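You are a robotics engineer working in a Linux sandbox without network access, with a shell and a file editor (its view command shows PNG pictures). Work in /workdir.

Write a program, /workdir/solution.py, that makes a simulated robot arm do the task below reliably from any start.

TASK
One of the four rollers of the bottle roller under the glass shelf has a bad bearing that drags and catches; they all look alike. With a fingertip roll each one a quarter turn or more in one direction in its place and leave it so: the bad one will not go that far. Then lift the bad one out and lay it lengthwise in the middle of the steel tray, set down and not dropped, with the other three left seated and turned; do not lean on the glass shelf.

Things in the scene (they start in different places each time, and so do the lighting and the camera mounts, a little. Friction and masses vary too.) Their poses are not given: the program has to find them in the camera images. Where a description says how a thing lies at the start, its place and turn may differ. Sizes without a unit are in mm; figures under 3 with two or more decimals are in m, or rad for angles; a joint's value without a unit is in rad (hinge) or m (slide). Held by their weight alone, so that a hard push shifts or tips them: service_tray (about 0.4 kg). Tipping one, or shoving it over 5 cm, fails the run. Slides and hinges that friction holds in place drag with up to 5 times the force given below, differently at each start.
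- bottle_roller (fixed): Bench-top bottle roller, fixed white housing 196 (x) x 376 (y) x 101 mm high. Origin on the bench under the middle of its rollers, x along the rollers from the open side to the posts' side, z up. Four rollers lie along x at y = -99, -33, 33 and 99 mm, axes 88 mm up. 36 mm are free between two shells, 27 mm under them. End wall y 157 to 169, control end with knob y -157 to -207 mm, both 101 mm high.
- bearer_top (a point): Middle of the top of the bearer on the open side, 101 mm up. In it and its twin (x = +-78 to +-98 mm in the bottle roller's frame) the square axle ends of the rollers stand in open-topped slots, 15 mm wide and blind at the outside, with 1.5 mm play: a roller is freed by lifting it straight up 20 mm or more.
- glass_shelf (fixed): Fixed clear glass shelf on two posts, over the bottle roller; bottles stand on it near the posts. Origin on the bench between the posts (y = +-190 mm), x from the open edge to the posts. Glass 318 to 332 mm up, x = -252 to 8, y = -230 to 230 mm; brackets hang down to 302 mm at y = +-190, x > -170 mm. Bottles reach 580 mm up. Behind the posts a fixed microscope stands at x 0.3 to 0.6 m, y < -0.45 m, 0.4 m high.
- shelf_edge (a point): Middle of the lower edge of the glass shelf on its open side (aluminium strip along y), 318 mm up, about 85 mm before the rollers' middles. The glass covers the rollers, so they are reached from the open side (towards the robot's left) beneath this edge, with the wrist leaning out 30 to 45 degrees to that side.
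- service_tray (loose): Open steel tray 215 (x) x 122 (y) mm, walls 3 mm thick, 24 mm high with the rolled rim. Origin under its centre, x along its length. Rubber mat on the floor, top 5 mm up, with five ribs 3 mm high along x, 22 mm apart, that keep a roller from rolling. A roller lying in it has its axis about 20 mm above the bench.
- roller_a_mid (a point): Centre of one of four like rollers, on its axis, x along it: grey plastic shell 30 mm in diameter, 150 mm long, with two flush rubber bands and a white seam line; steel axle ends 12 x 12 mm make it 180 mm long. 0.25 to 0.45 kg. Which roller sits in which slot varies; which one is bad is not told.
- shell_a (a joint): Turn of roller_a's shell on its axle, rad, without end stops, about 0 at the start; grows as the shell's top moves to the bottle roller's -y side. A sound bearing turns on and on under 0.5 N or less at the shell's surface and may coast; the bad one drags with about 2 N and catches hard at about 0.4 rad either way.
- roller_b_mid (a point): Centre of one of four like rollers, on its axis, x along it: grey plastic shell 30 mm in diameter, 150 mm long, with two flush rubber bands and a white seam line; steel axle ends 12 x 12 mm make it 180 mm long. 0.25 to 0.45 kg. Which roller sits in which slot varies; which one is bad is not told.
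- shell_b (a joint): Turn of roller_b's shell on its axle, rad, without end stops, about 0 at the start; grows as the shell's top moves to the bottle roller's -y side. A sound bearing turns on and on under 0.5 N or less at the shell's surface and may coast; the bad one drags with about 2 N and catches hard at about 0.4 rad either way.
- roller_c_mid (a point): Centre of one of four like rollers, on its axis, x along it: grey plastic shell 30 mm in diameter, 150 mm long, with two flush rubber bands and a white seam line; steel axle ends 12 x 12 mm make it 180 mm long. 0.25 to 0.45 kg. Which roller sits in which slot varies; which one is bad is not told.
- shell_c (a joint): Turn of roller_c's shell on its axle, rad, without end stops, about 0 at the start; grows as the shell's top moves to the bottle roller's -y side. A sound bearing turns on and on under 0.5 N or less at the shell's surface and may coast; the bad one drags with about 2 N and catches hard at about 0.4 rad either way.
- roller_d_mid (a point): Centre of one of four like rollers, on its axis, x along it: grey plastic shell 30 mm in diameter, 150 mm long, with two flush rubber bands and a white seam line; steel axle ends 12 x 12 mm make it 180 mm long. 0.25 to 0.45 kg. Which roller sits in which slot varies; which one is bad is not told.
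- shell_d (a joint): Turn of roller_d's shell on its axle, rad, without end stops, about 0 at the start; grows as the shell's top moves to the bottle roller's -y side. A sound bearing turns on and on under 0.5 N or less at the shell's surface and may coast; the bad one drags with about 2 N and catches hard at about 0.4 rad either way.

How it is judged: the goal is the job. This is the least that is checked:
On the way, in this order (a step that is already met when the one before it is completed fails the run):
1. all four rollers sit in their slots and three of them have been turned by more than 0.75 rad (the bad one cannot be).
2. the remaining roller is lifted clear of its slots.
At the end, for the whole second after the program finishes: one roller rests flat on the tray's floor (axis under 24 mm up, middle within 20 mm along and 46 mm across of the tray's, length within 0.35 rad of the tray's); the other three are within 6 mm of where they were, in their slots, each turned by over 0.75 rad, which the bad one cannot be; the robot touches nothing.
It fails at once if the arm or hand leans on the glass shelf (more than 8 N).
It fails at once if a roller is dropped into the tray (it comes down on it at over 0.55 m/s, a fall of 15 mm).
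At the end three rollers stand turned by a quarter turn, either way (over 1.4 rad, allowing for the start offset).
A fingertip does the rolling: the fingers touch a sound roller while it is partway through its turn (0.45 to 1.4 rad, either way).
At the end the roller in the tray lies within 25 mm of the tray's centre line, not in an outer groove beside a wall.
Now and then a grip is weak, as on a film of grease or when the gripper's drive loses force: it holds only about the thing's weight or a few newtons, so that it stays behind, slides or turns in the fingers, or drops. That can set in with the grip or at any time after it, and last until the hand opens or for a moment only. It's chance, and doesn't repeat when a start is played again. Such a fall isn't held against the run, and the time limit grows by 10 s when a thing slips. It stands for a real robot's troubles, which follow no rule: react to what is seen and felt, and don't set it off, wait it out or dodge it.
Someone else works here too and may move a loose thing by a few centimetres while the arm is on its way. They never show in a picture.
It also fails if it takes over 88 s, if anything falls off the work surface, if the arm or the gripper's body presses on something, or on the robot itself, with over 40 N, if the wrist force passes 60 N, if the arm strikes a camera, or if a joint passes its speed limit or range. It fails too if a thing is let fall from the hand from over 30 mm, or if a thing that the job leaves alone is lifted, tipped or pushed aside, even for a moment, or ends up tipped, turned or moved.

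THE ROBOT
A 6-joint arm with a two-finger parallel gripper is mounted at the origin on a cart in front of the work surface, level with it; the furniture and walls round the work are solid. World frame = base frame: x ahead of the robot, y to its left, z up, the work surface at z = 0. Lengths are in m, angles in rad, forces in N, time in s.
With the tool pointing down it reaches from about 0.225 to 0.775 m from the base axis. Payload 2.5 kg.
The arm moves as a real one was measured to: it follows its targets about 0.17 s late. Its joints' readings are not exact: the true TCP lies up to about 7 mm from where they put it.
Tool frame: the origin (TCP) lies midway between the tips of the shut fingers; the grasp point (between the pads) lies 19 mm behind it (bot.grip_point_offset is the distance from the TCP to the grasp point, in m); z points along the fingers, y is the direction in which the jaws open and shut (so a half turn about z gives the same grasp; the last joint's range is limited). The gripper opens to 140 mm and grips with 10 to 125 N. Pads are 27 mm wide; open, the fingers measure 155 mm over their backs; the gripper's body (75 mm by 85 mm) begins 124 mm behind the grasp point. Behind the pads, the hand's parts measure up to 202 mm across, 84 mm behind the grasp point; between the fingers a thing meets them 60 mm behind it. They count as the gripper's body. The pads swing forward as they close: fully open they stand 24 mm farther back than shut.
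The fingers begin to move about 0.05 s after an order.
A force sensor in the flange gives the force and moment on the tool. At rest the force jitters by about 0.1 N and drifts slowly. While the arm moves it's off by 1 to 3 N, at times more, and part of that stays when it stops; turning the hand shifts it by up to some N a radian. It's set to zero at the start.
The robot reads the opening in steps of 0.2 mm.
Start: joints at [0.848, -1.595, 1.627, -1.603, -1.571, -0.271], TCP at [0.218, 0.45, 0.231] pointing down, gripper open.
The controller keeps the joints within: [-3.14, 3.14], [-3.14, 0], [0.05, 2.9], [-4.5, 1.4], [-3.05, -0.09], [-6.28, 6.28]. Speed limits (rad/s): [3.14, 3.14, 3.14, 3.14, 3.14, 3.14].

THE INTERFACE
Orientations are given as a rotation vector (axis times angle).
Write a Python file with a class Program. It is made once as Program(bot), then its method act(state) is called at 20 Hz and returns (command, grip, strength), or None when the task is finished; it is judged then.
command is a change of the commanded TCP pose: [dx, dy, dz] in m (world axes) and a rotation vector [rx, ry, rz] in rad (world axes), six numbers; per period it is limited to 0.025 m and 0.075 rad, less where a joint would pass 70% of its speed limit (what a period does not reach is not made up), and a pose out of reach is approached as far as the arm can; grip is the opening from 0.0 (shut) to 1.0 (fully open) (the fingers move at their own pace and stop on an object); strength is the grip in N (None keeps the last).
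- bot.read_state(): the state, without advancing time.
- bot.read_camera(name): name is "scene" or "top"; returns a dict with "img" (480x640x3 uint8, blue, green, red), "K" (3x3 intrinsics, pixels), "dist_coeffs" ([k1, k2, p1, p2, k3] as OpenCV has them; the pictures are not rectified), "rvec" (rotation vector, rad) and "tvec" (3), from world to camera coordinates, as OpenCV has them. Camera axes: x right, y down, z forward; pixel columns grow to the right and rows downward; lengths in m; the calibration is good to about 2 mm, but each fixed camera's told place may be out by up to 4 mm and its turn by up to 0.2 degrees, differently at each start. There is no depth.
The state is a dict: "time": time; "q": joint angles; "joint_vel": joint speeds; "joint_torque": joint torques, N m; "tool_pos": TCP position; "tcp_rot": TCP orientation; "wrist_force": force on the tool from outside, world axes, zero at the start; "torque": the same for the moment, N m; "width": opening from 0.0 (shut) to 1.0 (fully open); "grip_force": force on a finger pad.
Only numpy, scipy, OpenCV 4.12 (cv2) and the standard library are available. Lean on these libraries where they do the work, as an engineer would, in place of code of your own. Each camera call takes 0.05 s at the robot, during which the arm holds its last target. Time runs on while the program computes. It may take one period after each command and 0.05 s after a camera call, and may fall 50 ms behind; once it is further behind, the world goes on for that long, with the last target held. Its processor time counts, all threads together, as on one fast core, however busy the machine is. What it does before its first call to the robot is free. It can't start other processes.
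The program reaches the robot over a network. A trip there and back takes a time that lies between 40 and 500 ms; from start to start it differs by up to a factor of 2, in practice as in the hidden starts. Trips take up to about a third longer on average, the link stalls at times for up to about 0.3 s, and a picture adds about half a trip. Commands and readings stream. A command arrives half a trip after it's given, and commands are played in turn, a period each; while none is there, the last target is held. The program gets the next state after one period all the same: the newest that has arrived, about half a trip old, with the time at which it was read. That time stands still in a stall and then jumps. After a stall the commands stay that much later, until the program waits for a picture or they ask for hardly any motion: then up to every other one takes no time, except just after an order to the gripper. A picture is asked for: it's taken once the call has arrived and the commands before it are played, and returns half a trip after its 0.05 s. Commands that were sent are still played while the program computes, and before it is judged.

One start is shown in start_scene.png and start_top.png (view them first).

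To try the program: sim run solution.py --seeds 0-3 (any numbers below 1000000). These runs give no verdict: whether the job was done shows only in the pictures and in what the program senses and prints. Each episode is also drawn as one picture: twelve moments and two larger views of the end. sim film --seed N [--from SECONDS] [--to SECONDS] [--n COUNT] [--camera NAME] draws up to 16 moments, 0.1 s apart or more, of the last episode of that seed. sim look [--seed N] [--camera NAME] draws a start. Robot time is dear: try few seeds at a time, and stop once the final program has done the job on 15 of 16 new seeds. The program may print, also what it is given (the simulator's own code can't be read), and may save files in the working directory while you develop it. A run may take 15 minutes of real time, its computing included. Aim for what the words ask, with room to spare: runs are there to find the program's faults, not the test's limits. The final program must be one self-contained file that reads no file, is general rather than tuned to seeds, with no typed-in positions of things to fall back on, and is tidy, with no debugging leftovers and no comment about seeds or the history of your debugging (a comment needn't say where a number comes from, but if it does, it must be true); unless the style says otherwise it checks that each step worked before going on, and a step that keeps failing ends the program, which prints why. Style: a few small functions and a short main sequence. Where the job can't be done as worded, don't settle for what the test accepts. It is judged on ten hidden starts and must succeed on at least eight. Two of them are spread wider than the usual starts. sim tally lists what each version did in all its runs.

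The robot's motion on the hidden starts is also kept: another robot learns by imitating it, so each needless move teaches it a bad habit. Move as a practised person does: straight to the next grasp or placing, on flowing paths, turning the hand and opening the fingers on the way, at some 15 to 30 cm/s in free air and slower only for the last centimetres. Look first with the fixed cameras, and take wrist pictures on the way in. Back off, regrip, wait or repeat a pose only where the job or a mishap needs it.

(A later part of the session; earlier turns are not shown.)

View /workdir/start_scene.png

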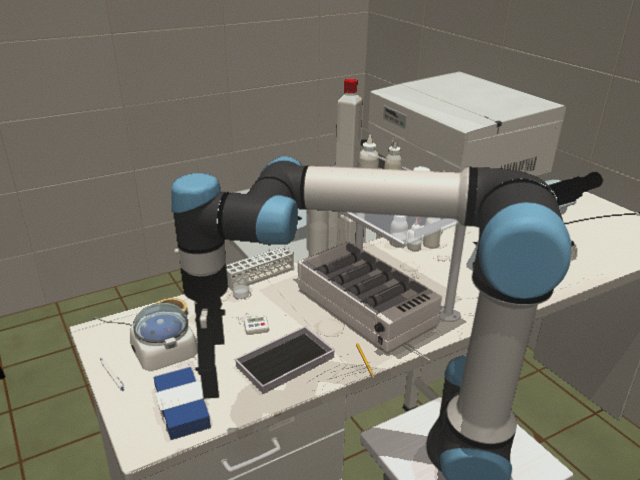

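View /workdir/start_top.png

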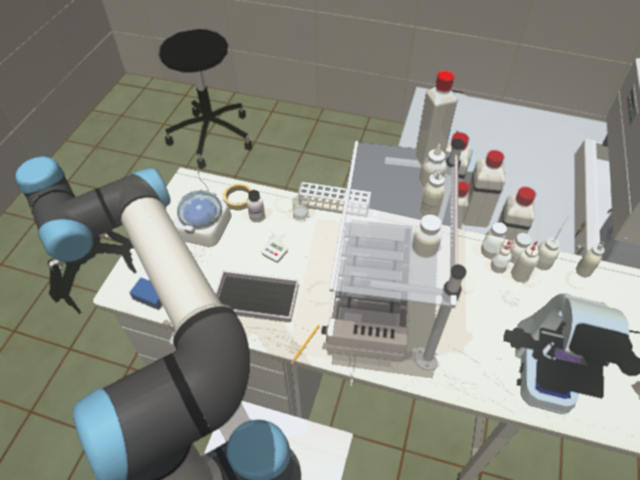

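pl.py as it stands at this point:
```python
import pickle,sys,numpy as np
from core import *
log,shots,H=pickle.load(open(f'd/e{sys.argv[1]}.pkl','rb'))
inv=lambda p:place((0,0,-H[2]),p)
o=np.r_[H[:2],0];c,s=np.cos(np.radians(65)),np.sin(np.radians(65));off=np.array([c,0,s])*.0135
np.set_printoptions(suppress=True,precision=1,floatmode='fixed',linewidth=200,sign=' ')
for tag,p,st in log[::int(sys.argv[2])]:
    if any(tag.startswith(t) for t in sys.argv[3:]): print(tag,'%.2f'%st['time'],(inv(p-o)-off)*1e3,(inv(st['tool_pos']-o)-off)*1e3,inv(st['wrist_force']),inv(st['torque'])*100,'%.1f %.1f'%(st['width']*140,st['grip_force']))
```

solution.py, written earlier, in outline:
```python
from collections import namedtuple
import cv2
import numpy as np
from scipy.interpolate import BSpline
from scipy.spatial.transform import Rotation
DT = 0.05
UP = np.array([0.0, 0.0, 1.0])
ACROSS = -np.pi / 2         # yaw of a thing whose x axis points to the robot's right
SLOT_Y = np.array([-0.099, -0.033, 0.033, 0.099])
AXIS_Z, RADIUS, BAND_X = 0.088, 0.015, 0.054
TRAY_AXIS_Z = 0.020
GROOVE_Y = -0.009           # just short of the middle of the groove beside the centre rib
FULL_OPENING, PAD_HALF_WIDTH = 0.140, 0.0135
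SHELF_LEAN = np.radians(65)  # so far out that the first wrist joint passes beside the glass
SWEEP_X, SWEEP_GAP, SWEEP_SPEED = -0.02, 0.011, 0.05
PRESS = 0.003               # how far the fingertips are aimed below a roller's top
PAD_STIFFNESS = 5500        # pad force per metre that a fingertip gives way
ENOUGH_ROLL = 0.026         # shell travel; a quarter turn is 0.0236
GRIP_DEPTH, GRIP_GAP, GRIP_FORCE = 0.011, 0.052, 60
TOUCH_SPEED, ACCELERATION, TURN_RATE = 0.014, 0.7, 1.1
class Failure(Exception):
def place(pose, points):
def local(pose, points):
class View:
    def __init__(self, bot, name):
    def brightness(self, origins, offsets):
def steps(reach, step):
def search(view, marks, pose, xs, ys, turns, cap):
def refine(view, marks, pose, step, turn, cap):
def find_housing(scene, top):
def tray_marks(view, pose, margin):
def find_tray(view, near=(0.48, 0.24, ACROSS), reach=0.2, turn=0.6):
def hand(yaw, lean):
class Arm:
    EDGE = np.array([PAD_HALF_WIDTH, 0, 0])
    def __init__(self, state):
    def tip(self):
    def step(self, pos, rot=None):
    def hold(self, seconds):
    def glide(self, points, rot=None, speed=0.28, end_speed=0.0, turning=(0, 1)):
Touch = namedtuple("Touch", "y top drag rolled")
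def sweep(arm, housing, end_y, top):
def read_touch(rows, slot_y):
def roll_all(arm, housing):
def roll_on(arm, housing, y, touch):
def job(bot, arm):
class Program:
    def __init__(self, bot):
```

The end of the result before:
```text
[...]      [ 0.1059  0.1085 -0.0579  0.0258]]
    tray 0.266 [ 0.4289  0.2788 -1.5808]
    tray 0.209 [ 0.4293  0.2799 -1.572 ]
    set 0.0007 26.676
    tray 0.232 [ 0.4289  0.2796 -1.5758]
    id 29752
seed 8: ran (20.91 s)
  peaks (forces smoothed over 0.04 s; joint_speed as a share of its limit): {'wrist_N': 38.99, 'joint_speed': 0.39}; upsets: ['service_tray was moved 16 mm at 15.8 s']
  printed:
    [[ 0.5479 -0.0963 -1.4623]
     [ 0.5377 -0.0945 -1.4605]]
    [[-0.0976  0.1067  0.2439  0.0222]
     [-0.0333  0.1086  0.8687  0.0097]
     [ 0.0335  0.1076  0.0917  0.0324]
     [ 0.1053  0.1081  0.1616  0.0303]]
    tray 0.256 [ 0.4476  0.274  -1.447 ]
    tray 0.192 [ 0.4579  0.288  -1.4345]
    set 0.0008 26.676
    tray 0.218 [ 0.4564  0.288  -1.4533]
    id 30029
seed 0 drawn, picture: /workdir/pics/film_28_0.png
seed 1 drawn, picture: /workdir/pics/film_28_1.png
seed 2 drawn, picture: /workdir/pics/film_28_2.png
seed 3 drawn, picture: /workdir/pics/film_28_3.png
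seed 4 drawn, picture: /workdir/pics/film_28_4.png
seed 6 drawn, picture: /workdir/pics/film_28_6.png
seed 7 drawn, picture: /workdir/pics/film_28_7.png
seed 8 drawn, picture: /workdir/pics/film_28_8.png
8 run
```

```bash
cd /workdir; cat > pl.py <<'E'
import pickle,sys,numpy as np
from solution import *
log,shots=pickle.load(open(f'd/r{sys.argv[1]}.pkl','rb'))
class B:
    def __init__(s,d): s.d=d
    def read_camera(s,n): return s.d
H=np.mean(find_housing(View(B(shots[0][2]),0),View(B(shots[1][2]),0)),0)
np.set_printoptions(suppress=True,precision=1,floatmode='fixed',linewidth=200,sign=' ')
for tag,p,gap,st,tip in log[::int(sys.argv[2])]:
    if float(sys.argv[3])<=st['time']<=float(sys.argv[4]): print(tag[-14:],'%.2f'%st['time'],local(H,p)*1e3,local(H,tip)*1e3,local((0,0,H[2]),st['wrist_force']),local((0,0,H[2]),st['torque'])*100,'%.1f %.1f'%(st['width']*140,st['grip_force']))
E
python3 pl.py 28615 1 3.3 6.2; echo; python3 pl.py 30029 2 2.5 21
```

```text
roll_all/glide 3.33 [-28.0 112.0 125.9] [-84.8 112.6 146.4] [-0.7  0.7  0.2] [ -0.1 169.9   3.4] 10.9 0.0
roll_all/glide 3.38 [-23.3 112.0 121.1] [-72.2 112.8 143.2] [-0.4 -0.1  0.7] [ -0.5 168.2   2.7] 10.9 0.0
roll_all/glide 3.42 [-20.9 112.0 116.7] [-60.2 112.9 139.5] [-0.1 -0.0  0.1] [   0.8  165.7    1.8] 10.9 0.0
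roll_all/glide 3.48 [-20.1 112.0 113.6] [-49.4 112.8 135.5] [-0.2 -0.4 -0.1] [   0.2  165.3    2.1] 10.9 0.0
roll_all/glide 3.52 [-20.0 112.0 112.0] [-40.3 112.7 131.2] [-0.3  0.6 -0.0] [   0.8  165.1    1.3] 10.9 0.0
roll_all 3.58 [-20.0 112.0 111.3] [-33.1 112.5 126.8] [-0.3  0.5  0.2] [   0.4  166.0    1.6] 10.9 0.0
roll_all 3.62 [-20.0 112.0 110.6] [-27.9 112.3 122.5] [ 0.6  0.1 -0.6] [   0.6  170.0    1.9] 10.9 0.0
roll_all 3.67 [-20.0 112.0 109.9] [-24.5 112.1 118.7] [ 0.4 -0.1 -0.5] [ -0.7 174.9   1.7] 10.9 0.0
roll_all 3.73 [-20.0 112.0 109.2] [-22.5 112.0 115.8] [-0.4 -0.3 -0.2] [   0.5  176.2    0.8] 10.9 0.0
roll_all 3.77 [-20.0 112.0 108.5] [-21.3 112.0 113.8] [-1.0 -0.3 -0.2] [ -0.2 175.7   2.5] 10.9 0.0
roll_all 3.83 [-20.0 112.0 107.8] [-20.7 112.0 112.4] [-1.0  0.1  0.0] [ -0.4 173.8   2.3] 10.9 0.0
roll_all 3.88 [-20.0 112.0 107.1] [-20.4 112.0 111.3] [-1.1  0.0 -0.0] [   0.4  173.7    0.2] 10.9 0.0
roll_all 3.92 [-20.0 112.0 106.4] [-20.2 112.0 110.4] [-1.2  0.2  0.3] [   0.7  173.1    1.9] 10.9 0.0
roll_all 3.98 [-20.0 112.0 105.7] [-20.1 112.0 109.5] [-1.1  0.1  0.1] [ -0.6 174.6   1.6] 10.9 0.0
roll_all 4.03 [-20.0 112.0 105.0] [-20.1 112.0 108.8] [-0.7  0.2 -0.4] [ -0.0 172.6   1.7] 10.9 0.0
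roll_all/sweep 4.08 [-20.0 111.7 105.4] [-20.0 112.0 108.2] [-1.3  0.2  2.4] [-10.3 100.5 -13.6] 10.9 1.4
roll_all/sweep 4.12 [-20.0 111.2 105.4] [-20.0 112.2 107.8] [-2.0 -1.4  6.0] [-30.6  13.2 -47.0] 10.9 3.0
roll_all/sweep 4.17 [-20.0 110.5 105.4] [-19.9 112.3 107.5] [-2.2 -1.8  8.8] [-38.2 -72.2 -56.9] 10.9 4.4
roll_all/sweep 4.22 [-20.0 109.5 105.4] [-19.9 112.4 107.3] [-2.8 -1.7 10.7] [ -44.4 -128.7  -64.2] 10.9 5.4
roll_all/sweep 4.28 [-20.0 108.2 105.4] [-19.9 112.4 107.3] [-2.9 -1.5 11.2] [ -39.0 -141.5  -53.6] 10.9 5.6
roll_all/sweep 4.33 [-20.0 106.7 105.4] [-19.9 112.2 107.3] [-2.8  0.0 10.9] [ -17.3 -135.3  -12.1] 10.9 5.6
roll_all/sweep 4.38 [-20.0 105.0 105.4] [-19.9 111.8 107.3] [-3.1  2.1 10.6] [  17.4 -116.8   53.6] 10.9 5.3
roll_all/sweep 4.42 [-20.0 103.0 105.4] [-19.9 111.1 107.3] [-2.8  1.9 10.1] [ 18.4 -96.2  56.7] 10.9 4.9
roll_all/sweep 4.47 [-20.0 100.7 105.4] [-19.9 110.1 107.1] [-3.1  1.8  9.3] [ 15.3 -82.0  47.1] 10.9 4.5
roll_all/sweep 4.53 [-20.0  98.2 105.4] [-19.9 108.9 107.0] [-2.5  1.5  7.9] [ 11.3 -46.7  38.2] 10.9 3.8
roll_all/sweep 4.58 [-20.0  95.7 105.4] [-19.9 107.3 106.8] [-2.7  1.6  6.6] [10.1 -4.9 32.7] 10.9 2.9
roll_all/sweep 4.62 [-20.0  93.2 105.4] [-19.9 105.6 106.6] [-1.9  2.8  6.8] [ 30.5 -32.2  67.4] 10.9 3.1
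roll_all/sweep 4.67 [-20.0  90.7 105.4] [-19.9 103.8 106.6] [-0.6  4.8  3.5] [  64.2   69.0  129.5] 10.9 2.1
roll_all/sweep 4.72 [-20.0  88.2 105.4] [-19.9 101.7 106.6] [-0.9 10.1  4.4] [ 144.7   28.6  280.7] 11.1 3.6
roll_all/sweep 4.78 [-20.0  85.7 105.4] [-19.8  99.8 107.0] [-1.5 12.7  7.2] [181.5 -59.2 349.9] 11.1 4.7
roll_all/sweep 4.83 [-20.0  83.2 105.4] [-19.8  97.7 107.5] [-1.9 10.1  8.7] [ 157.4 -106.3  299.9] 11.1 4.8
roll_all/sweep 4.88 [-20.0  80.7 105.5] [-19.8  95.3 107.6] [-1.0 10.6  9.7] [ 154.2 -119.1  289.5] 11.1 4.8
roll_all/sweep 4.92 [-20.0  78.2 105.5] [-19.8  92.7 107.6] [-1.0  7.4  9.0] [ 119.9 -102.7  224.9] 11.1 4.4
roll_all/sweep 4.97 [-20.0  75.7 105.5] [-19.9  90.0 107.2] [-1.2  2.4  4.5] [ 43.9  11.6  80.0] 11.1 2.5
roll_all/sweep 5.03 [-20.0  73.2 105.5] [-20.0  86.9 106.4] [-0.8  1.0 -0.2] [   4.1  156.6   11.1] 10.9 0.2
roll_all/sweep 5.08 [-20.0  70.7 105.5] [-20.0  84.1 105.7] [-1.1  0.3 -0.8] [ -1.3 176.1  -0.2] 10.9 0.0
roll_all/sweep 5.12 [-20.0  68.2 105.5] [-20.0  81.5 105.5] [-0.5  0.6 -0.6] [ -0.9 174.9   1.1] 10.9 0.0
roll_all/sweep 5.17 [-20.0  65.7 105.5] [-20.0  79.0 105.6] [-1.0  0.3 -0.6] [ -0.0 172.9   0.9] 10.9 0.0
roll_all/sweep 5.22 [-20.0  63.2 105.5] [-20.0  76.5 105.5] [-0.9  0.2 -0.7] [ -0.4 172.4   1.2] 10.9 0.0
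roll_all/sweep 5.28 [-20.0  60.7 105.5] [-20.0  74.0 105.5] [-0.9  0.4 -0.2] [ -1.2 173.1   2.4] 10.9 0.0
roll_all/sweep 5.33 [-20.0  58.2 105.5] [-20.0  71.5 105.5] [-0.9  0.6 -0.3] [   0.3  173.9    1.5] 10.9 0.0
roll_all/sweep 5.38 [-20.0  55.7 105.5] [-20.0  69.0 105.5] [-1.5  0.1 -0.5] [   0.3  172.8    0.4] 10.9 0.0
roll_all/sweep 5.42 [-20.0  53.2 105.5] [-20.0  66.5 105.6] [-1.3  0.2 -0.4] [ -0.2 173.1   1.6] 10.9 0.0
roll_all/sweep 5.47 [-20.0  50.7 105.5] [-20.0  64.0 105.5] [-0.7  0.6 -0.5] [ -1.6 172.6   2.1] 10.9 0.0
roll_all/sweep 5.53 [-20.0  48.2 105.5] [-20.0  61.5 105.5] [-0.9 -0.4 -0.5] [ -0.6 172.4   1.6] 10.9 0.0
roll_all/sweep 5.58 [-20.0  45.7 105.5] [-20.0  59.0 105.5] [-1.2  0.5 -0.2] [   7.4  169.2   18.0] 10.9 0.2
roll_all/sweep 5.62 [-20.0  43.2 105.5] [-20.0  56.6 105.6] [-0.9  1.3  1.1] [  10.8  130.4   28.4] 10.9 0.8
roll_all/sweep 5.67 [-20.0  40.7 105.5] [-19.9  54.2 105.9] [-1.1  2.8  4.3] [ 27.0  30.4  65.6] 10.9 2.7
roll_all/sweep 5.72 [-20.0  38.2 105.5] [-19.9  51.9 106.3] [-1.3  2.9  6.1] [23.4 -6.9 66.5] 10.9 3.3
roll_all/sweep 5.78 [-20.0  35.7 105.5] [-19.9  49.6 106.6] [-1.8  2.4  8.1] [ 19.8 -61.9  56.2] 10.9 4.3
roll_all/sweep 5.83 [-20.0  33.2 105.5] [-19.9  47.2 106.8] [-2.4  1.6  9.1] [  7.2 -83.3  34.0] 10.9 4.6
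roll_all/sweep 5.88 [-20.0  30.7 105.5] [-19.9  44.6 106.9] [-2.1  0.7  8.4] [ -6.6 -65.6   5.2] 10.9 4.2
roll_all/sweep 5.92 [-20.0  28.2 105.5] [-19.9  42.0 106.7] [-1.2 -1.0  6.4] [-17.0  -7.8 -18.8] 10.9 3.2
roll_all/sweep 5.97 [-20.0  25.7 105.5] [-20.0  39.3 106.3] [-1.3 -0.3  2.3] [-10.1  94.3 -14.0] 10.9 1.4
roll_all/sweep 6.03 [-20.0  23.2 105.5] [-20.0  36.8 106.1] [-1.5  2.4  3.5] [ 30.5  63.9  58.5] 10.9 2.2
roll_all/sweep 6.08 [-20.0  20.7 105.4] [-19.9  34.5 106.4] [-2.2  2.8  7.8] [ 42.5 -41.9  77.3] 10.9 4.0
roll_all/sweep 6.12 [-20.0  18.2 104.7] [-19.9  32.2 106.8] [-2.5  2.1  8.8] [ 27.0 -75.4  47.3] 10.9 4.5
roll_all/sweep 6.17 [-20.0  15.7 104.7] [-19.9  29.7 106.9] [-3.0  1.0  9.4] [ 13.3 -86.2  18.4] 10.9 4.7

roll_all/glide 2.53 [-131.7  110.9  155.9] [-229.8   62.2  171.6] [-3.7  1.6  3.5] [ -5.7 158.5 -13.2] 10.9 0.0
roll_all/glide 2.63 [-108.5  112.0  152.1] [-219.7   69.3  170.5] [-3.4  2.2  2.4] [ -5.3 159.8  -9.3] 10.9 0.0
roll_all/glide 2.73 [-81.5 112.0 146.6] [-201.0   81.0  167.1] [-4.2  0.9  2.5] [ -2.3 165.5  -2.9] 10.9 0.0
roll_all/glide 2.83 [-55.1 112.0 139.3] [-178.4   93.4  163.1] [-2.8  3.1  3.1] [ -3.1 168.8   1.1] 10.9 0.0
roll_all/glide 2.93 [-34.9 112.0 130.6] [-154.1  103.8  158.9] [-2.6  2.9  2.2] [ -2.5 168.9   7.2] 10.9 0.0
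roll_all/glide 3.03 [-23.3 112.0 121.1] [-130.0  109.7  154.8] [-3.7  1.9  3.2] [ -4.1 170.1   3.9] 10.9 0.0
roll_all/glide 3.13 [-20.1 112.0 113.6] [-105.0  112.1  150.4] [-3.4  2.0  3.2] [ -4.0 166.3   0.0] 10.9 0.0
roll_all 3.23 [-20.0 112.0 111.3] [-78.8 112.9 144.6] [-3.5  2.5  2.7] [ -5.5 162.5   0.2] 10.9 0.0
roll_all 3.33 [-20.0 112.0 109.9] [-54.7 112.9 137.3] [-2.6  3.0  3.1] [ -6.5 160.4  -1.7] 10.9 0.0
roll_all 3.43 [-20.0 112.0 108.5] [-36.5 112.6 128.8] [-2.7  1.6  3.5] [ -6.2 160.2  -1.9] 10.9 0.0
roll_all 3.53 [-20.0 112.0 107.1] [-26.0 112.2 120.3] [-2.9  2.3  2.4] [ -6.6 167.5  -2.1] 10.9 0.0
roll_all 3.63 [-20.0 112.0 105.7] [-21.8 112.0 114.6] [-3.3  2.1  3.2] [ -6.2 169.2  -2.2] 10.9 0.0
roll_all 3.73 [-20.0 112.0 104.3] [-20.5 112.0 111.8] [-3.2  2.9  3.2] [ -6.1 168.9  -2.8] 10.9 0.0
roll_all 3.83 [-20.0 112.0 102.9] [-20.1 112.0 109.9] [-3.3  2.8  3.5] [ -6.1 167.9  -1.3] 10.9 0.0
roll_all 3.93 [-20.0 112.0 101.5] [-20.0 112.0 108.4] [-3.2  2.8  3.2] [ -6.9 168.1  -1.6] 10.9 0.0
roll_all/sweep 4.03 [-20.0 111.2 104.9] [-19.9 112.2 107.4] [-4.6  3.0  7.9] [-2.1 47.2 16.6] 10.9 2.3
roll_all/sweep 4.13 [-20.0 109.5 104.9] [-19.9 112.5 106.8] [-5.0  4.0 11.9] [  9.5 -78.9  49.5] 10.9 4.5
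roll_all/sweep 4.23 [-20.0 106.7 104.9] [-19.7 112.7 106.1] [-3.9  5.2 14.2] [  29.0 -163.5   94.2] 10.9 5.6
roll_all/sweep 4.33 [-20.0 103.0 104.9] [-19.6 113.0 105.4] [-4.9  8.5 16.9] [  64.0 -243.6  169.3] 10.9 7.6
roll_all/sweep 4.43 [-20.0  98.2 104.9] [-19.7 112.6 105.9] [-3.4  6.5 13.6] [  39.0 -142.4  111.9] 10.9 5.4
roll_all/sweep 4.53 [-20.0  93.2 104.9] [-19.7 111.5 106.4] [-4.3  5.4 13.5] [  25.5 -130.5   84.7] 10.9 5.2
roll_all/sweep 4.63 [-20.0  88.2 104.9] [-19.7 109.5 106.7] [-4.9  5.0 14.7] [  14.4 -155.1   60.3] 10.9 5.7
roll_all/sweep 4.73 [-20.0  83.2 105.1] [-19.7 106.7 107.0] [-5.4  3.7 15.1] [  -8.8 -177.3   15.6] 10.9 6.2
roll_all/sweep 4.83 [-20.0  78.2 105.1] [-19.8 102.7 106.8] [-5.4  1.7 13.3] [ -40.6 -114.0  -46.8] 10.9 5.1
roll_all/sweep 4.93 [-20.0  73.2 105.1] [-19.8  97.9 106.0] [-3.8  4.3 10.3] [ 17.4 -34.1  48.1] 10.9 3.2
roll_all/sweep 5.03 [-20.0  68.2 105.1] [-19.7  93.4 106.7] [-5.2  5.0 14.7] [  36.2 -151.9   71.2] 10.9 5.7
roll_all/sweep 5.13 [-20.0  63.2 105.1] [-19.7  88.5 107.0] [-5.2  2.2 14.5] [  -7.1 -150.2  -12.3] 10.9 5.7
roll_all/sweep 5.23 [-20.0  58.2 105.1] [-19.8  83.1 106.4] [-3.2  1.1  8.1] [-27.0  14.7 -49.6] 10.9 2.6
roll_all/sweep 5.33 [-20.0  53.2 105.1] [-20.0  77.8 105.3] [-3.0  2.1  3.0] [ -7.5 164.3  -2.1] 10.9 0.1
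roll_all/sweep 5.43 [-20.0  48.2 105.1] [-20.0  72.7 105.1] [-3.1  2.3  3.3] [ -6.9 167.8  -2.4] 10.9 0.0
roll_all/sweep 5.53 [-20.0  43.2 105.1] [-20.0  67.7 105.1] [-3.0  2.4  2.6] [ -7.1 168.1  -1.6] 10.9 0.0
roll_all/sweep 5.63 [-20.0  38.2 105.1] [-20.0  62.8 105.1] [-3.0  2.7  3.4] [ -7.7 167.4  -1.6] 10.9 0.0
roll_all/sweep 5.73 [-20.0  33.2 105.1] [-20.0  57.7 105.1] [-3.4  2.4  2.8] [ -6.4 167.8  -1.7] 10.9 0.0
roll_all/sweep 5.83 [-20.0  28.2 105.1] [-20.0  52.8 105.1] [-3.5  3.6  3.5] [ -0.2 145.8  12.9] 10.9 0.5
roll_all/sweep 5.93 [-20.0  23.2 105.1] [-19.9  48.0 105.7] [-3.0  4.6  8.9] [ 15.0   9.4  53.7] 10.9 2.7
roll_all/sweep 6.03 [-20.0  18.2 105.0] [-19.8  43.3 106.4] [-4.9  4.5 12.6] [   9.3 -105.4   47.1] 10.9 5.1
roll_all/sweep 6.13 [-20.0  13.2 105.0] [-19.8  38.3 106.6] [-5.3  2.4 12.7] [-24.7 -93.8 -19.2] 10.9 4.9
roll_all/sweep 6.23 [-20.0   8.2 105.0] [-19.9  33.0 105.9] [-4.2  1.9  6.5] [-19.3  58.8 -22.9] 10.9 2.0
roll_all/sweep 6.33 [-20.0   3.2 104.6] [-19.8  28.3 106.2] [-5.7  5.6 12.4] [ 32.2 -86.7  67.0] 10.9 4.7
roll_all/sweep 6.43 [-20.0  -1.8 104.6] [-19.8  23.4 106.6] [-5.6  2.7 14.0] [  -1.0 -120.4    0.7] 10.9 5.3
roll_all/sweep 6.53 [-20.0  -6.8 104.6] [-19.8  18.2 106.2] [-3.4  0.7  8.4] [-23.4  10.7 -41.3] 10.9 2.7
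roll_all/sweep 6.63 [-20.0 -11.8 104.6] [-20.0  12.8 105.2] [-3.1  2.6  3.1] [ -7.2 162.4  -3.9] 10.9 0.1
roll_all/sweep 6.73 [-20.0 -16.8 104.6] [-20.0   7.8 105.0] [-3.1  2.7  3.0] [ -6.6 167.1  -0.2] 10.9 0.0
roll_all/sweep 6.83 [-20.0 -21.8 104.6] [-20.0   2.7 104.7] [-3.3  2.7  2.8] [ -6.4 167.6  -1.2] 10.9 0.0
roll_all/sweep 6.93 [-20.0 -26.8 104.6] [-20.0  -2.3 104.6] [-3.4  3.1  2.9] [ -7.0 167.6  -1.4] 10.9 0.0
roll_all/sweep 7.03 [-20.0 -31.8 104.6] [-20.0  -7.3 104.6] [-3.8  2.9  3.1] [ -7.4 167.4  -1.7] 10.9 0.0
roll_all/sweep 7.13 [-20.0 -36.8 104.6] [-20.0 -12.3 104.6] [-3.4  3.3  3.3] [   2.9  165.0   16.1] 10.9 0.2
roll_all/sweep 7.23 [-20.0 -41.8 104.6] [-20.0 -17.1 104.8] [-2.7  4.5  4.0] [  20.3  140.7   50.8] 10.9 0.5
roll_all/sweep 7.33 [-20.0 -46.8 104.6] [-19.8 -21.5 105.7] [-4.8  8.9 10.8] [ 76.4 -55.2 176.8] 10.9 4.4
roll_all/sweep 7.43 [-20.0 -51.8 104.8] [-19.8 -26.0 106.6] [-5.1 14.1 16.2] [ 162.9 -210.4  352.4] 10.9 6.6
roll_all/sweep 7.53 [-20.0 -56.8 105.1] [-19.7 -31.2 106.5] [-3.4  6.3  9.9] [ 42.5 -47.9 108.7] 10.9 3.4
roll_all/sweep 7.63 [-20.0 -61.8 105.1] [-19.8 -36.0 106.4] [-4.0 17.2 12.6] [ 224.1 -131.7  436.3] 11.1 6.4
roll_all/sweep 7.73 [-20.0 -66.8 105.6] [-19.7 -40.5 107.3] [-5.1 15.6 18.9] [ 194.2 -270.1  375.4] 11.1 7.2
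roll_all/sweep 7.83 [-20.0 -71.8 105.6] [-19.7 -45.9 106.9] [-3.9  6.0 14.2] [  67.5 -143.6  126.9] 11.1 4.8
roll_all/sweep 7.93 [-20.0 -76.8 105.6] [-20.0 -52.0 105.4] [-3.0  2.6  3.1] [ -6.4 166.8  -3.0] 10.9 0.1
roll_all/sweep 8.03 [-20.0 -81.8 105.6] [-20.0 -57.3 105.1] [-3.4  2.5  3.1] [ -7.0 168.3  -2.7] 10.9 0.0
roll_all/sweep 8.13 [-20.0 -86.8 105.6] [-20.0 -62.3 105.3] [-3.2  2.3  3.0] [ -6.1 168.3  -0.3] 10.9 0.0
roll_all/sweep 8.23 [-20.0 -91.8 105.6] [-20.0 -67.3 105.5] [-3.5  2.6  3.4] [ -6.4 166.7  -1.7] 10.9 0.0
roll_all/sweep 8.33 [-20.0 -96.8 105.6] [-20.0 -72.3 105.6] [-3.1  3.2  3.7] [ -7.9 166.7  -1.6] 10.9 0.0
roll_all/sweep 8.43 [ -20.0 -101.8  105.6] [-20.0 -77.3 105.6] [-3.6  2.8  3.2] [ -7.6 167.7  -1.3] 10.9 0.0
roll_all/sweep 8.53 [ -20.0 -106.8  105.6] [-20.0 -82.3 105.6] [-3.7  2.6  3.1] [   2.0  156.3   19.1] 10.9 0.5
roll_all/sweep 8.63 [ -20.0 -111.8  105.6] [-19.9 -87.0 106.0] [-4.9  3.8  8.1] [  2.9  48.7  27.6] 10.9 2.3
roll_all/sweep 8.73 [ -20.0 -116.8  105.6] [-19.9 -92.0 106.2] [-5.1  2.8  7.7] [-9.6 48.7  2.1] 10.9 2.3
roll_all/sweep 8.83 [ -20.0 -121.8  105.6] [-20.0 -97.2 105.8] [-3.8  2.6  3.2] [ -5.9 152.3   3.0] 10.9 0.2
roll_all/sweep 8.93 [ -20.0 -126.8  105.6] [ -19.9 -102.1  105.9] [-3.6  4.2  6.4] [ 13.9  63.5  35.8] 10.9 1.9
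roll_all/sweep 9.03 [ -20.0 -131.8  103.7] [ -19.9 -106.9  106.2] [-4.7  3.6  7.9] [  2.0  29.2  12.1] 10.9 2.6
roll_all/sweep 9.13 [ -20.0 -136.8  103.7] [ -19.9 -112.0  106.0] [-2.8  3.4  4.9] [ -5.8 111.9  -1.0] 10.9 0.9
roll_all/sweep 9.23 [ -20.0 -137.0  103.7] [ -20.0 -117.2  105.6] [-3.4  2.5  2.6] [ -6.9 169.1  -1.4] 10.9 0.0
roll_all/sweep 9.33 [ -20.0 -137.0  103.7] [ -20.0 -122.3  105.6] [-3.5  2.4  3.0] [ -6.0 166.4  -1.4] 10.9 0.0
roll_all/sweep 9.43 [ -20.0 -137.0  103.7] [ -20.0 -127.2  104.9] [-3.4  2.5  2.5] [ -6.1 167.6  -1.1] 10.9 0.0
/roll_on/glide 9.53 [ -20.0 -136.6  107.1] [ -20.0 -132.2  104.1] [-3.8  2.2  2.7] [ -8.9 168.0  -6.2] 10.9 0.0
/roll_on/glide 9.63 [ -20.0 -131.8  114.6] [ -20.0 -135.3  103.8] [-3.1  2.6  3.3] [ -9.3 167.8  -5.5] 10.9 0.0
/roll_on/glide 9.73 [ -20.0 -119.2  119.6] [ -20.0 -136.5  104.0] [-2.9  2.8  2.7] [ -6.7 172.3  -4.3] 10.9 0.0
/roll_on/glide 9.83 [-20.0 -99.2 120.6] [ -20.0 -136.2  106.7] [-3.5  2.4  2.4] [-10.4 173.4  -8.4] 10.9 0.0
/roll_on/glide 9.93 [-20.0 -82.5 117.5] [ -20.0 -132.2  112.1] [-3.7  1.6  3.2] [-11.2 166.9 -13.6] 10.9 0.0
/roll_on/glide 10.03 [-20.0 -74.0 111.0] [ -20.1 -121.8  117.1] [-3.1  1.3  3.0] [-11.6 162.4 -14.0] 10.9 0.0
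/roll_on/glide 10.13 [-20.0 -72.1 104.6] [ -20.1 -105.6  119.3] [-3.6  2.4  3.5] [ -6.9 160.8  -0.5] 10.9 0.0
l/roll_on/hold 10.23 [-20.0 -72.1 103.7] [-20.0 -89.8 117.8] [-3.1  3.2  3.7] [ -1.0 160.5   8.1] 10.9 0.0
l/roll_on/hold 10.33 [-20.0 -72.1 103.7] [-20.0 -79.2 112.9] [-3.2  3.3  2.9] [ -1.1 167.2  10.1] 10.9 0.0
/roll_on/sweep 10.43 [-20.0 -72.3 103.7] [-20.0 -74.5 107.4] [-3.5  2.8  3.2] [ -3.7 174.0   3.9] 10.9 0.0
/roll_on/sweep 10.53 [-20.0 -73.6 103.7] [-20.0 -72.9 104.9] [-3.4  2.6  2.7] [ -5.4 171.5  -0.8] 10.9 0.0
/roll_on/sweep 10.63 [-20.0 -75.8 103.7] [-20.0 -72.4 104.0] [-3.5  2.4  3.3] [ -5.4 169.5  -0.5] 10.9 0.0
/roll_on/sweep 10.73 [-20.0 -79.1 103.7] [-20.0 -72.8 103.8] [-3.2  2.5  3.4] [ -5.2 167.7   0.3] 10.9 0.0
/roll_on/sweep 10.83 [-20.0 -83.3 103.7] [-20.0 -74.2 103.7] [-2.9  2.6  3.3] [ -6.8 167.5   0.4] 10.9 0.0
/roll_on/sweep 10.93 [-20.0 -88.3 103.7] [-20.0 -76.6 103.7] [-3.5  2.3  3.1] [ -5.1 167.2   0.4] 10.9 0.0
/roll_on/sweep 11.03 [-20.0 -93.3 100.9] [-20.0 -79.8 103.8] [-3.1  3.6  4.1] [   6.2  139.1   25.9] 10.9 0.6
/roll_on/sweep 11.13 [-20.0 -98.3 101.4] [-19.9 -84.0 104.1] [-3.4  5.2  6.1] [ 27.7  67.4  70.6] 10.9 2.1
/roll_on/sweep 11.23 [ -20.0 -101.5  103.4] [-19.7 -87.9 104.7] [-8.6  6.9 20.7] [  42.9 -290.3  125.0] 10.9 9.2
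/roll_on/sweep 11.33 [ -20.0 -102.9  103.8] [-19.5 -92.4 104.7] [-8.5  3.0 27.4] [ -24.4 -480.7    2.3] 10.9 12.0
/roll_on/sweep 11.43 [ -20.0 -104.6  103.8] [-19.6 -97.5 104.3] [-4.3 -1.3 15.4] [ -69.3 -202.0 -104.8] 10.9 6.5
/roll_on/sweep 11.53 [ -20.0 -107.2  103.8] [ -19.7 -100.4  104.5] [-2.2  5.0 10.3] [ 30.1 -74.9  64.7] 10.9 3.7
/roll_on/sweep 11.63 [ -20.0 -110.9  103.8] [ -19.7 -102.2  104.9] [-2.9  6.0 11.2] [ 44.7 -92.7  90.3] 10.9 4.4
/roll_on/sweep 11.73 [ -20.0 -115.5  103.8] [ -19.7 -104.3  105.2] [-4.2  5.9 14.6] [  40.6 -166.9   79.6] 10.9 5.8
/roll_on/sweep 11.83 [ -20.0 -120.5  103.8] [ -19.6 -107.1  105.5] [-4.8  3.8 16.5] [  18.2 -213.8   35.3] 10.9 6.7
/roll_on/sweep 11.93 [ -20.0 -125.5  103.8] [ -19.6 -111.0  105.3] [-4.5  2.0 14.5] [ -16.8 -169.2  -34.1] 10.9 5.6
/roll_on/sweep 12.03 [ -20.0 -130.5  103.8] [ -19.8 -116.0  104.6] [-3.2  2.9  4.8] [-11.0 110.0 -11.5] 10.9 0.8
/roll_on/sweep 12.13 [ -20.0 -131.1  103.8] [ -20.0 -121.1  103.9] [-3.3  2.5  3.2] [ -7.5 169.1  -0.6] 10.9 0.0
glide 12.23 [ -20.0 -131.1  107.0] [ -20.0 -126.0  103.8] [-3.3  2.6  2.9] [ -8.9 167.8  -6.1] 10.9 0.0
glide 12.33 [ -20.0 -131.1  116.6] [ -20.0 -129.3  103.9] [-3.7  2.3  3.1] [ -9.0 168.3  -5.8] 10.9 0.0
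glide 12.43 [ -20.0 -131.1  124.6] [ -20.0 -130.5  105.0] [-3.2  2.5  2.5] [ -8.3 176.6  -3.6] 10.9 0.0
glide 12.53 [ -18.4 -123.2  125.4] [ -20.0 -131.0  109.9] [-3.3  2.6  1.9] [ -6.2 173.5  -2.5] 10.9 0.0
glide 12.63 [ -15.5 -108.9  126.7] [ -19.9 -130.8  117.6] [-3.7  1.7  3.1] [ -9.6 161.4  -7.5] 13.3 0.0
glide 12.73 [-11.3 -88.2 128.3] [ -19.4 -127.7  122.6] [-3.4  2.0  3.2] [-11.3 164.4 -10.7] 37.4 0.0
glide 12.83 [ -6.6 -64.6 129.5] [ -17.7 -119.0  125.1] [-3.6  1.4  3.1] [-11.3 166.4 -13.9] 52.0 0.0
glide 12.93 [ -3.0 -47.0 129.3] [ -14.7 -104.0  127.0] [-3.7  2.4  2.6] [-11.5 168.1 -12.9] 52.0 0.0
glide 13.03 [ -0.8 -35.8 127.7] [-10.7 -83.9 128.6] [-3.3  2.6  2.2] [ -6.4 166.3  -0.9] 52.0 0.0
glide 13.13 [ -0.0 -32.1 124.6] [ -6.6 -63.8 129.3] [-3.0  3.2  2.7] [ -1.9 165.1   6.7] 52.0 0.0
glide 13.23 [  0.0 -32.1 117.0] [ -3.3 -47.9 128.8] [-2.7  2.8  2.5] [ -0.9 163.5   9.3] 52.0 0.0
glide 13.33 [ -0.0 -32.1 103.0] [ -1.2 -38.1 126.8] [-3.5  3.5  3.1] [ -1.1 162.2   9.2] 52.0 0.0
glide 13.43 [ -0.0 -32.1  89.9] [ -0.4 -33.9 122.5] [-3.2  2.7  4.2] [ -4.2 158.4   2.1] 52.0 0.0
glide 13.53 [ -0.0 -32.1  83.4] [ -0.1 -32.5 113.5] [-2.5  3.1  3.7] [ -6.8 160.7  -1.8] 52.0 0.0
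hold 13.63 [ -0.0 -32.1  82.6] [ -0.0 -32.1 101.1] [-3.0  3.1  3.1] [ -6.5 171.6  -0.8] 52.0 0.0
hold 13.89 [ -0.0 -32.1  82.6] [  0.0 -32.1  83.9] [-3.2  2.6  3.0] [ -6.2 171.2  -1.2] 52.0 0.0
hold 13.99 [ -0.0 -32.1  82.6] [  0.0 -32.1  82.9] [-3.4  2.6  2.8] [ -5.4 168.2   1.5] 31.8 0.3
hold 14.09 [ -0.0 -32.1  82.6] [  0.1 -31.9  83.1] [-4.5  1.3  6.8] [-23.8  71.9 -33.6] 26.7 59.3
glide 14.19 [  0.0 -32.1  83.6] [  0.1 -31.9  83.1] [-4.2  1.6  7.2] [-25.2  63.8 -36.9] 26.7 59.4
glide 14.29 [  0.0 -32.1  90.2] [  0.1 -31.9  83.0] [-4.3  1.6  7.1] [-27.7  62.1 -39.0] 26.7 59.4
glide 14.39 [  0.0 -32.1 103.7] [ -0.0 -32.1  83.3] [-3.1  2.8 -0.5] [ -5.2 260.2   1.9] 26.7 58.9
glide 14.49 [ -0.2 -32.1 115.9] [ -0.1 -32.3  86.8] [-3.3  2.6 -1.1] [ -4.5 278.5  -1.7] 26.7 59.1
glide 14.59 [ -4.5 -32.1 122.3] [ -0.1 -32.3  96.1] [-3.6  3.0 -0.4] [ -4.8 270.3  -2.2] 26.7 59.1
glide 14.69 [-15.8 -32.1 124.6] [ -0.4 -32.1 107.7] [-2.3  2.6  0.3] [ -6.0 252.7  -1.3] 26.7 59.1
glide 14.75 [-34.1 -32.1 124.6] [ -1.4 -32.0 113.3] [-2.7  2.6 -0.2] [ -5.3 246.5  -1.6] 26.7 59.1
glide 14.89 [-59.2 -32.1 124.6] [ -9.5 -32.0 121.4] [-3.5  2.1 -0.4] [ -5.7 260.2  -0.7] 26.7 59.1
glide 14.99 [-86.7 -32.1 124.6] [-16.9 -32.1 123.2] [-2.2  1.9  0.6] [ -6.5 250.1  -2.6] 26.7 59.1
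glide 15.09 [-114.3  -32.1  124.6] [-31.6 -31.9 123.5] [-2.1  3.1 -0.1] [ -6.6 252.4  -1.8] 26.7 59.1
glide 15.19 [-141.8  -32.1  124.5] [-53.5 -31.5 123.4] [-2.7  2.2 -1.1] [ -5.7 258.5  -1.4] 26.7 59.1
glide 15.29 [-169.4  -32.8  123.9] [-79.3 -31.1 123.3] [-3.3  2.9 -0.3] [ -4.7 261.5  -1.7] 26.7 59.1
glide 15.39 [-196.9  -34.2  122.5] [-106.2  -31.0  123.4] [-3.4  2.1 -0.8] [ -5.3 263.8  -1.1] 26.7 59.1
glide 15.49 [-224.2  -36.5  120.2] [-133.6  -31.1  123.4] [-3.2  3.1  0.6] [ -4.2 261.8  -0.9] 26.7 59.1
glide 15.59 [-251.4  -39.8  117.0] [-161.1  -31.7  122.9] [-3.6  1.9 -0.3] [ -5.7 261.9  -0.1] 26.7 59.1
glide 15.69 [-278.3  -44.2  112.7] [-188.5  -33.0  121.8] [-2.7  3.4  0.2] [ -5.5 261.3   1.0] 26.7 59.0
glide 15.79 [-304.7  -49.8  107.2] [-215.9  -35.2  119.9] [-2.3  2.7 -0.2] [ -6.3 259.7   0.7] 26.7 59.0
glide 15.89 [-330.6  -55.9  100.1] [-243.1  -38.3  117.1] [-2.3  3.2  0.2] [ -6.9 261.4   0.9] 26.7 59.0
glide 15.99 [-354.4  -61.5   90.2] [-270.0  -42.4  113.2] [-2.6  2.8 -0.9] [ -6.8 261.0   1.7] 26.7 59.0
glide 16.09 [-370.5  -65.3   78.7] [-296.5  -47.5  108.1] [-3.2  1.7 -0.4] [ -7.1 259.8  -0.3] 26.7 59.0
glide 16.19 [-377.6  -67.0   67.5] [-322.5  -53.3  101.3] [-3.5  3.3 -0.5] [ -9.2 261.3  -1.7] 26.7 59.0
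glide 16.29 [-378.8  -67.3   61.3] [-345.9  -58.8   92.4] [-4.3  1.8 -0.0] [-10.7 265.9  -5.7] 26.7 59.0
glide 16.39 [-379.3  -66.9   59.5] [-363.3  -63.2   81.7] [-4.5  2.0 -0.2] [-12.9 274.0  -5.9] 26.7 59.0
glide 16.69 [-382.6  -63.9   55.0] [-378.3  -67.3   61.1] [-3.3  2.5 -0.0] [-10.8 270.5  -2.3] 26.7 59.0
glide 16.79 [-387.8  -59.1   44.7] [-379.1  -67.0   59.7] [-2.9  1.8  0.7] [-11.2 257.2  -6.9] 26.7 59.0
glide 16.89 [-391.0  -56.1   31.6] [-381.3  -65.1   56.7] [-3.2  2.1  0.8] [-13.0 250.5  -5.7] 26.7 59.0
glide 16.99 [-391.5  -55.6   24.0] [-385.1  -61.5   49.6] [-3.0  2.8  0.8] [ -9.9 250.5   0.1] 26.7 59.0
hold 17.09 [-391.6  -55.6   22.6] [-388.7  -58.3   38.9] [-4.2  2.4  0.7] [ -9.8 270.2   2.1] 26.7 59.0
 17.19 [-391.6  -55.6   21.9] [-390.6  -56.7   29.6] [-3.8  2.3 -0.4] [-10.9 279.7   0.8] 26.7 59.0
 17.29 [-391.6  -55.6   20.5] [-391.2  -56.1   24.6] [-2.9  2.8 -0.3] [-11.7 272.7  -1.2] 26.7 59.0
 17.39 [-391.6  -55.6   19.1] [-391.4  -55.9   22.6] [-3.1  2.5 -0.1] [-12.4 265.6  -1.6] 26.7 59.0
 17.49 [-391.6  -55.6   17.7] [-391.5  -55.8   21.2] [-2.9  2.6  0.3] [-13.5 263.1  -1.5] 26.7 59.0
 17.59 [-391.6  -55.6   16.3] [-391.6  -55.7   19.7] [-3.3  2.3  0.1] [-12.2 264.5  -1.6] 26.7 59.0
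 17.60 [-391.6  -55.6   14.9] [-391.6  -55.7   19.6] [-3.2  2.1  0.0] [-12.8 263.3  -2.6] 26.7 59.0
 17.79 [-391.6  -55.6   13.5] [-391.5  -55.7   17.3] [-3.5  2.3  0.0] [-13.1 266.5  -2.4] 26.7 59.0
 17.89 [-391.6  -55.6   12.1] [-391.6  -55.7   16.7] [-3.2  2.3 -0.2] [-13.1 262.3  -1.6] 26.7 59.0
 17.99 [-391.6  -55.6   10.7] [-391.6  -55.7   15.7] [-2.7  2.5  1.3] [-12.5 231.9  -2.4] 26.7 59.2
hold 18.09 [-391.6  -55.6   15.4] [-391.6  -55.6   15.2] [-5.9 -1.6 18.6] [ -63.2 -231.9 -130.2] 26.7 60.2
hold 18.19 [-391.6  -55.6   15.4] [-391.6  -55.6   14.9] [-7.6 -6.0 33.1] [-110.0 -650.0 -255.2] 26.7 61.1
hold 18.29 [-391.6  -55.6   15.4] [-391.6  -55.4   14.7] [-7.0 -6.6 42.1] [-116.0 -919.0 -296.0] 26.7 61.6
glide 18.39 [-391.6  -55.6   16.2] [-391.7  -55.5   14.4] [-3.1  2.1  2.8] [-12.8 172.5  -4.8] 40.7 0.0
glide 18.49 [-391.6  -55.6   22.6] [-391.6  -55.6   14.9] [-3.2  2.4  3.4] [-11.6 168.1  -1.5] 52.0 0.0
glide 18.59 [-391.6  -55.6   35.4] [-391.6  -55.6   15.2] [-3.1  2.4  3.2] [-12.2 168.1  -0.7] 52.0 0.0
glide 18.69 [-391.6  -55.6   54.6] [-391.5  -55.6   15.6] [-3.2  2.8  2.6] [-11.7 172.6  -0.9] 52.0 0.0
glide 18.79 [-391.6  -55.6   76.6] [-391.5  -55.7   18.4] [-3.1  2.5  2.0] [-11.3 177.3  -2.3] 52.0 0.0
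glide 18.89 [-391.6  -55.6   92.6] [-391.5  -55.7   26.0] [-3.6  2.7  2.0] [-11.0 178.9  -0.6] 52.0 0.0
glide 18.99 [-391.6  -55.6  102.2] [-391.5  -55.6   39.7] [-3.2  2.3  2.2] [-11.3 178.9  -0.8] 52.0 0.0
glide 19.09 [-391.6  -55.6  105.4] [-391.6  -55.5   58.4] [-3.0  2.0  2.8] [-10.4 168.0  -0.7] 52.0 0.0
hold 19.19 [-391.6  -55.6  105.4] [-391.7  -55.4   77.1] [-3.8  2.4  3.5] [-10.8 159.2  -1.2] 52.0 0.0
```

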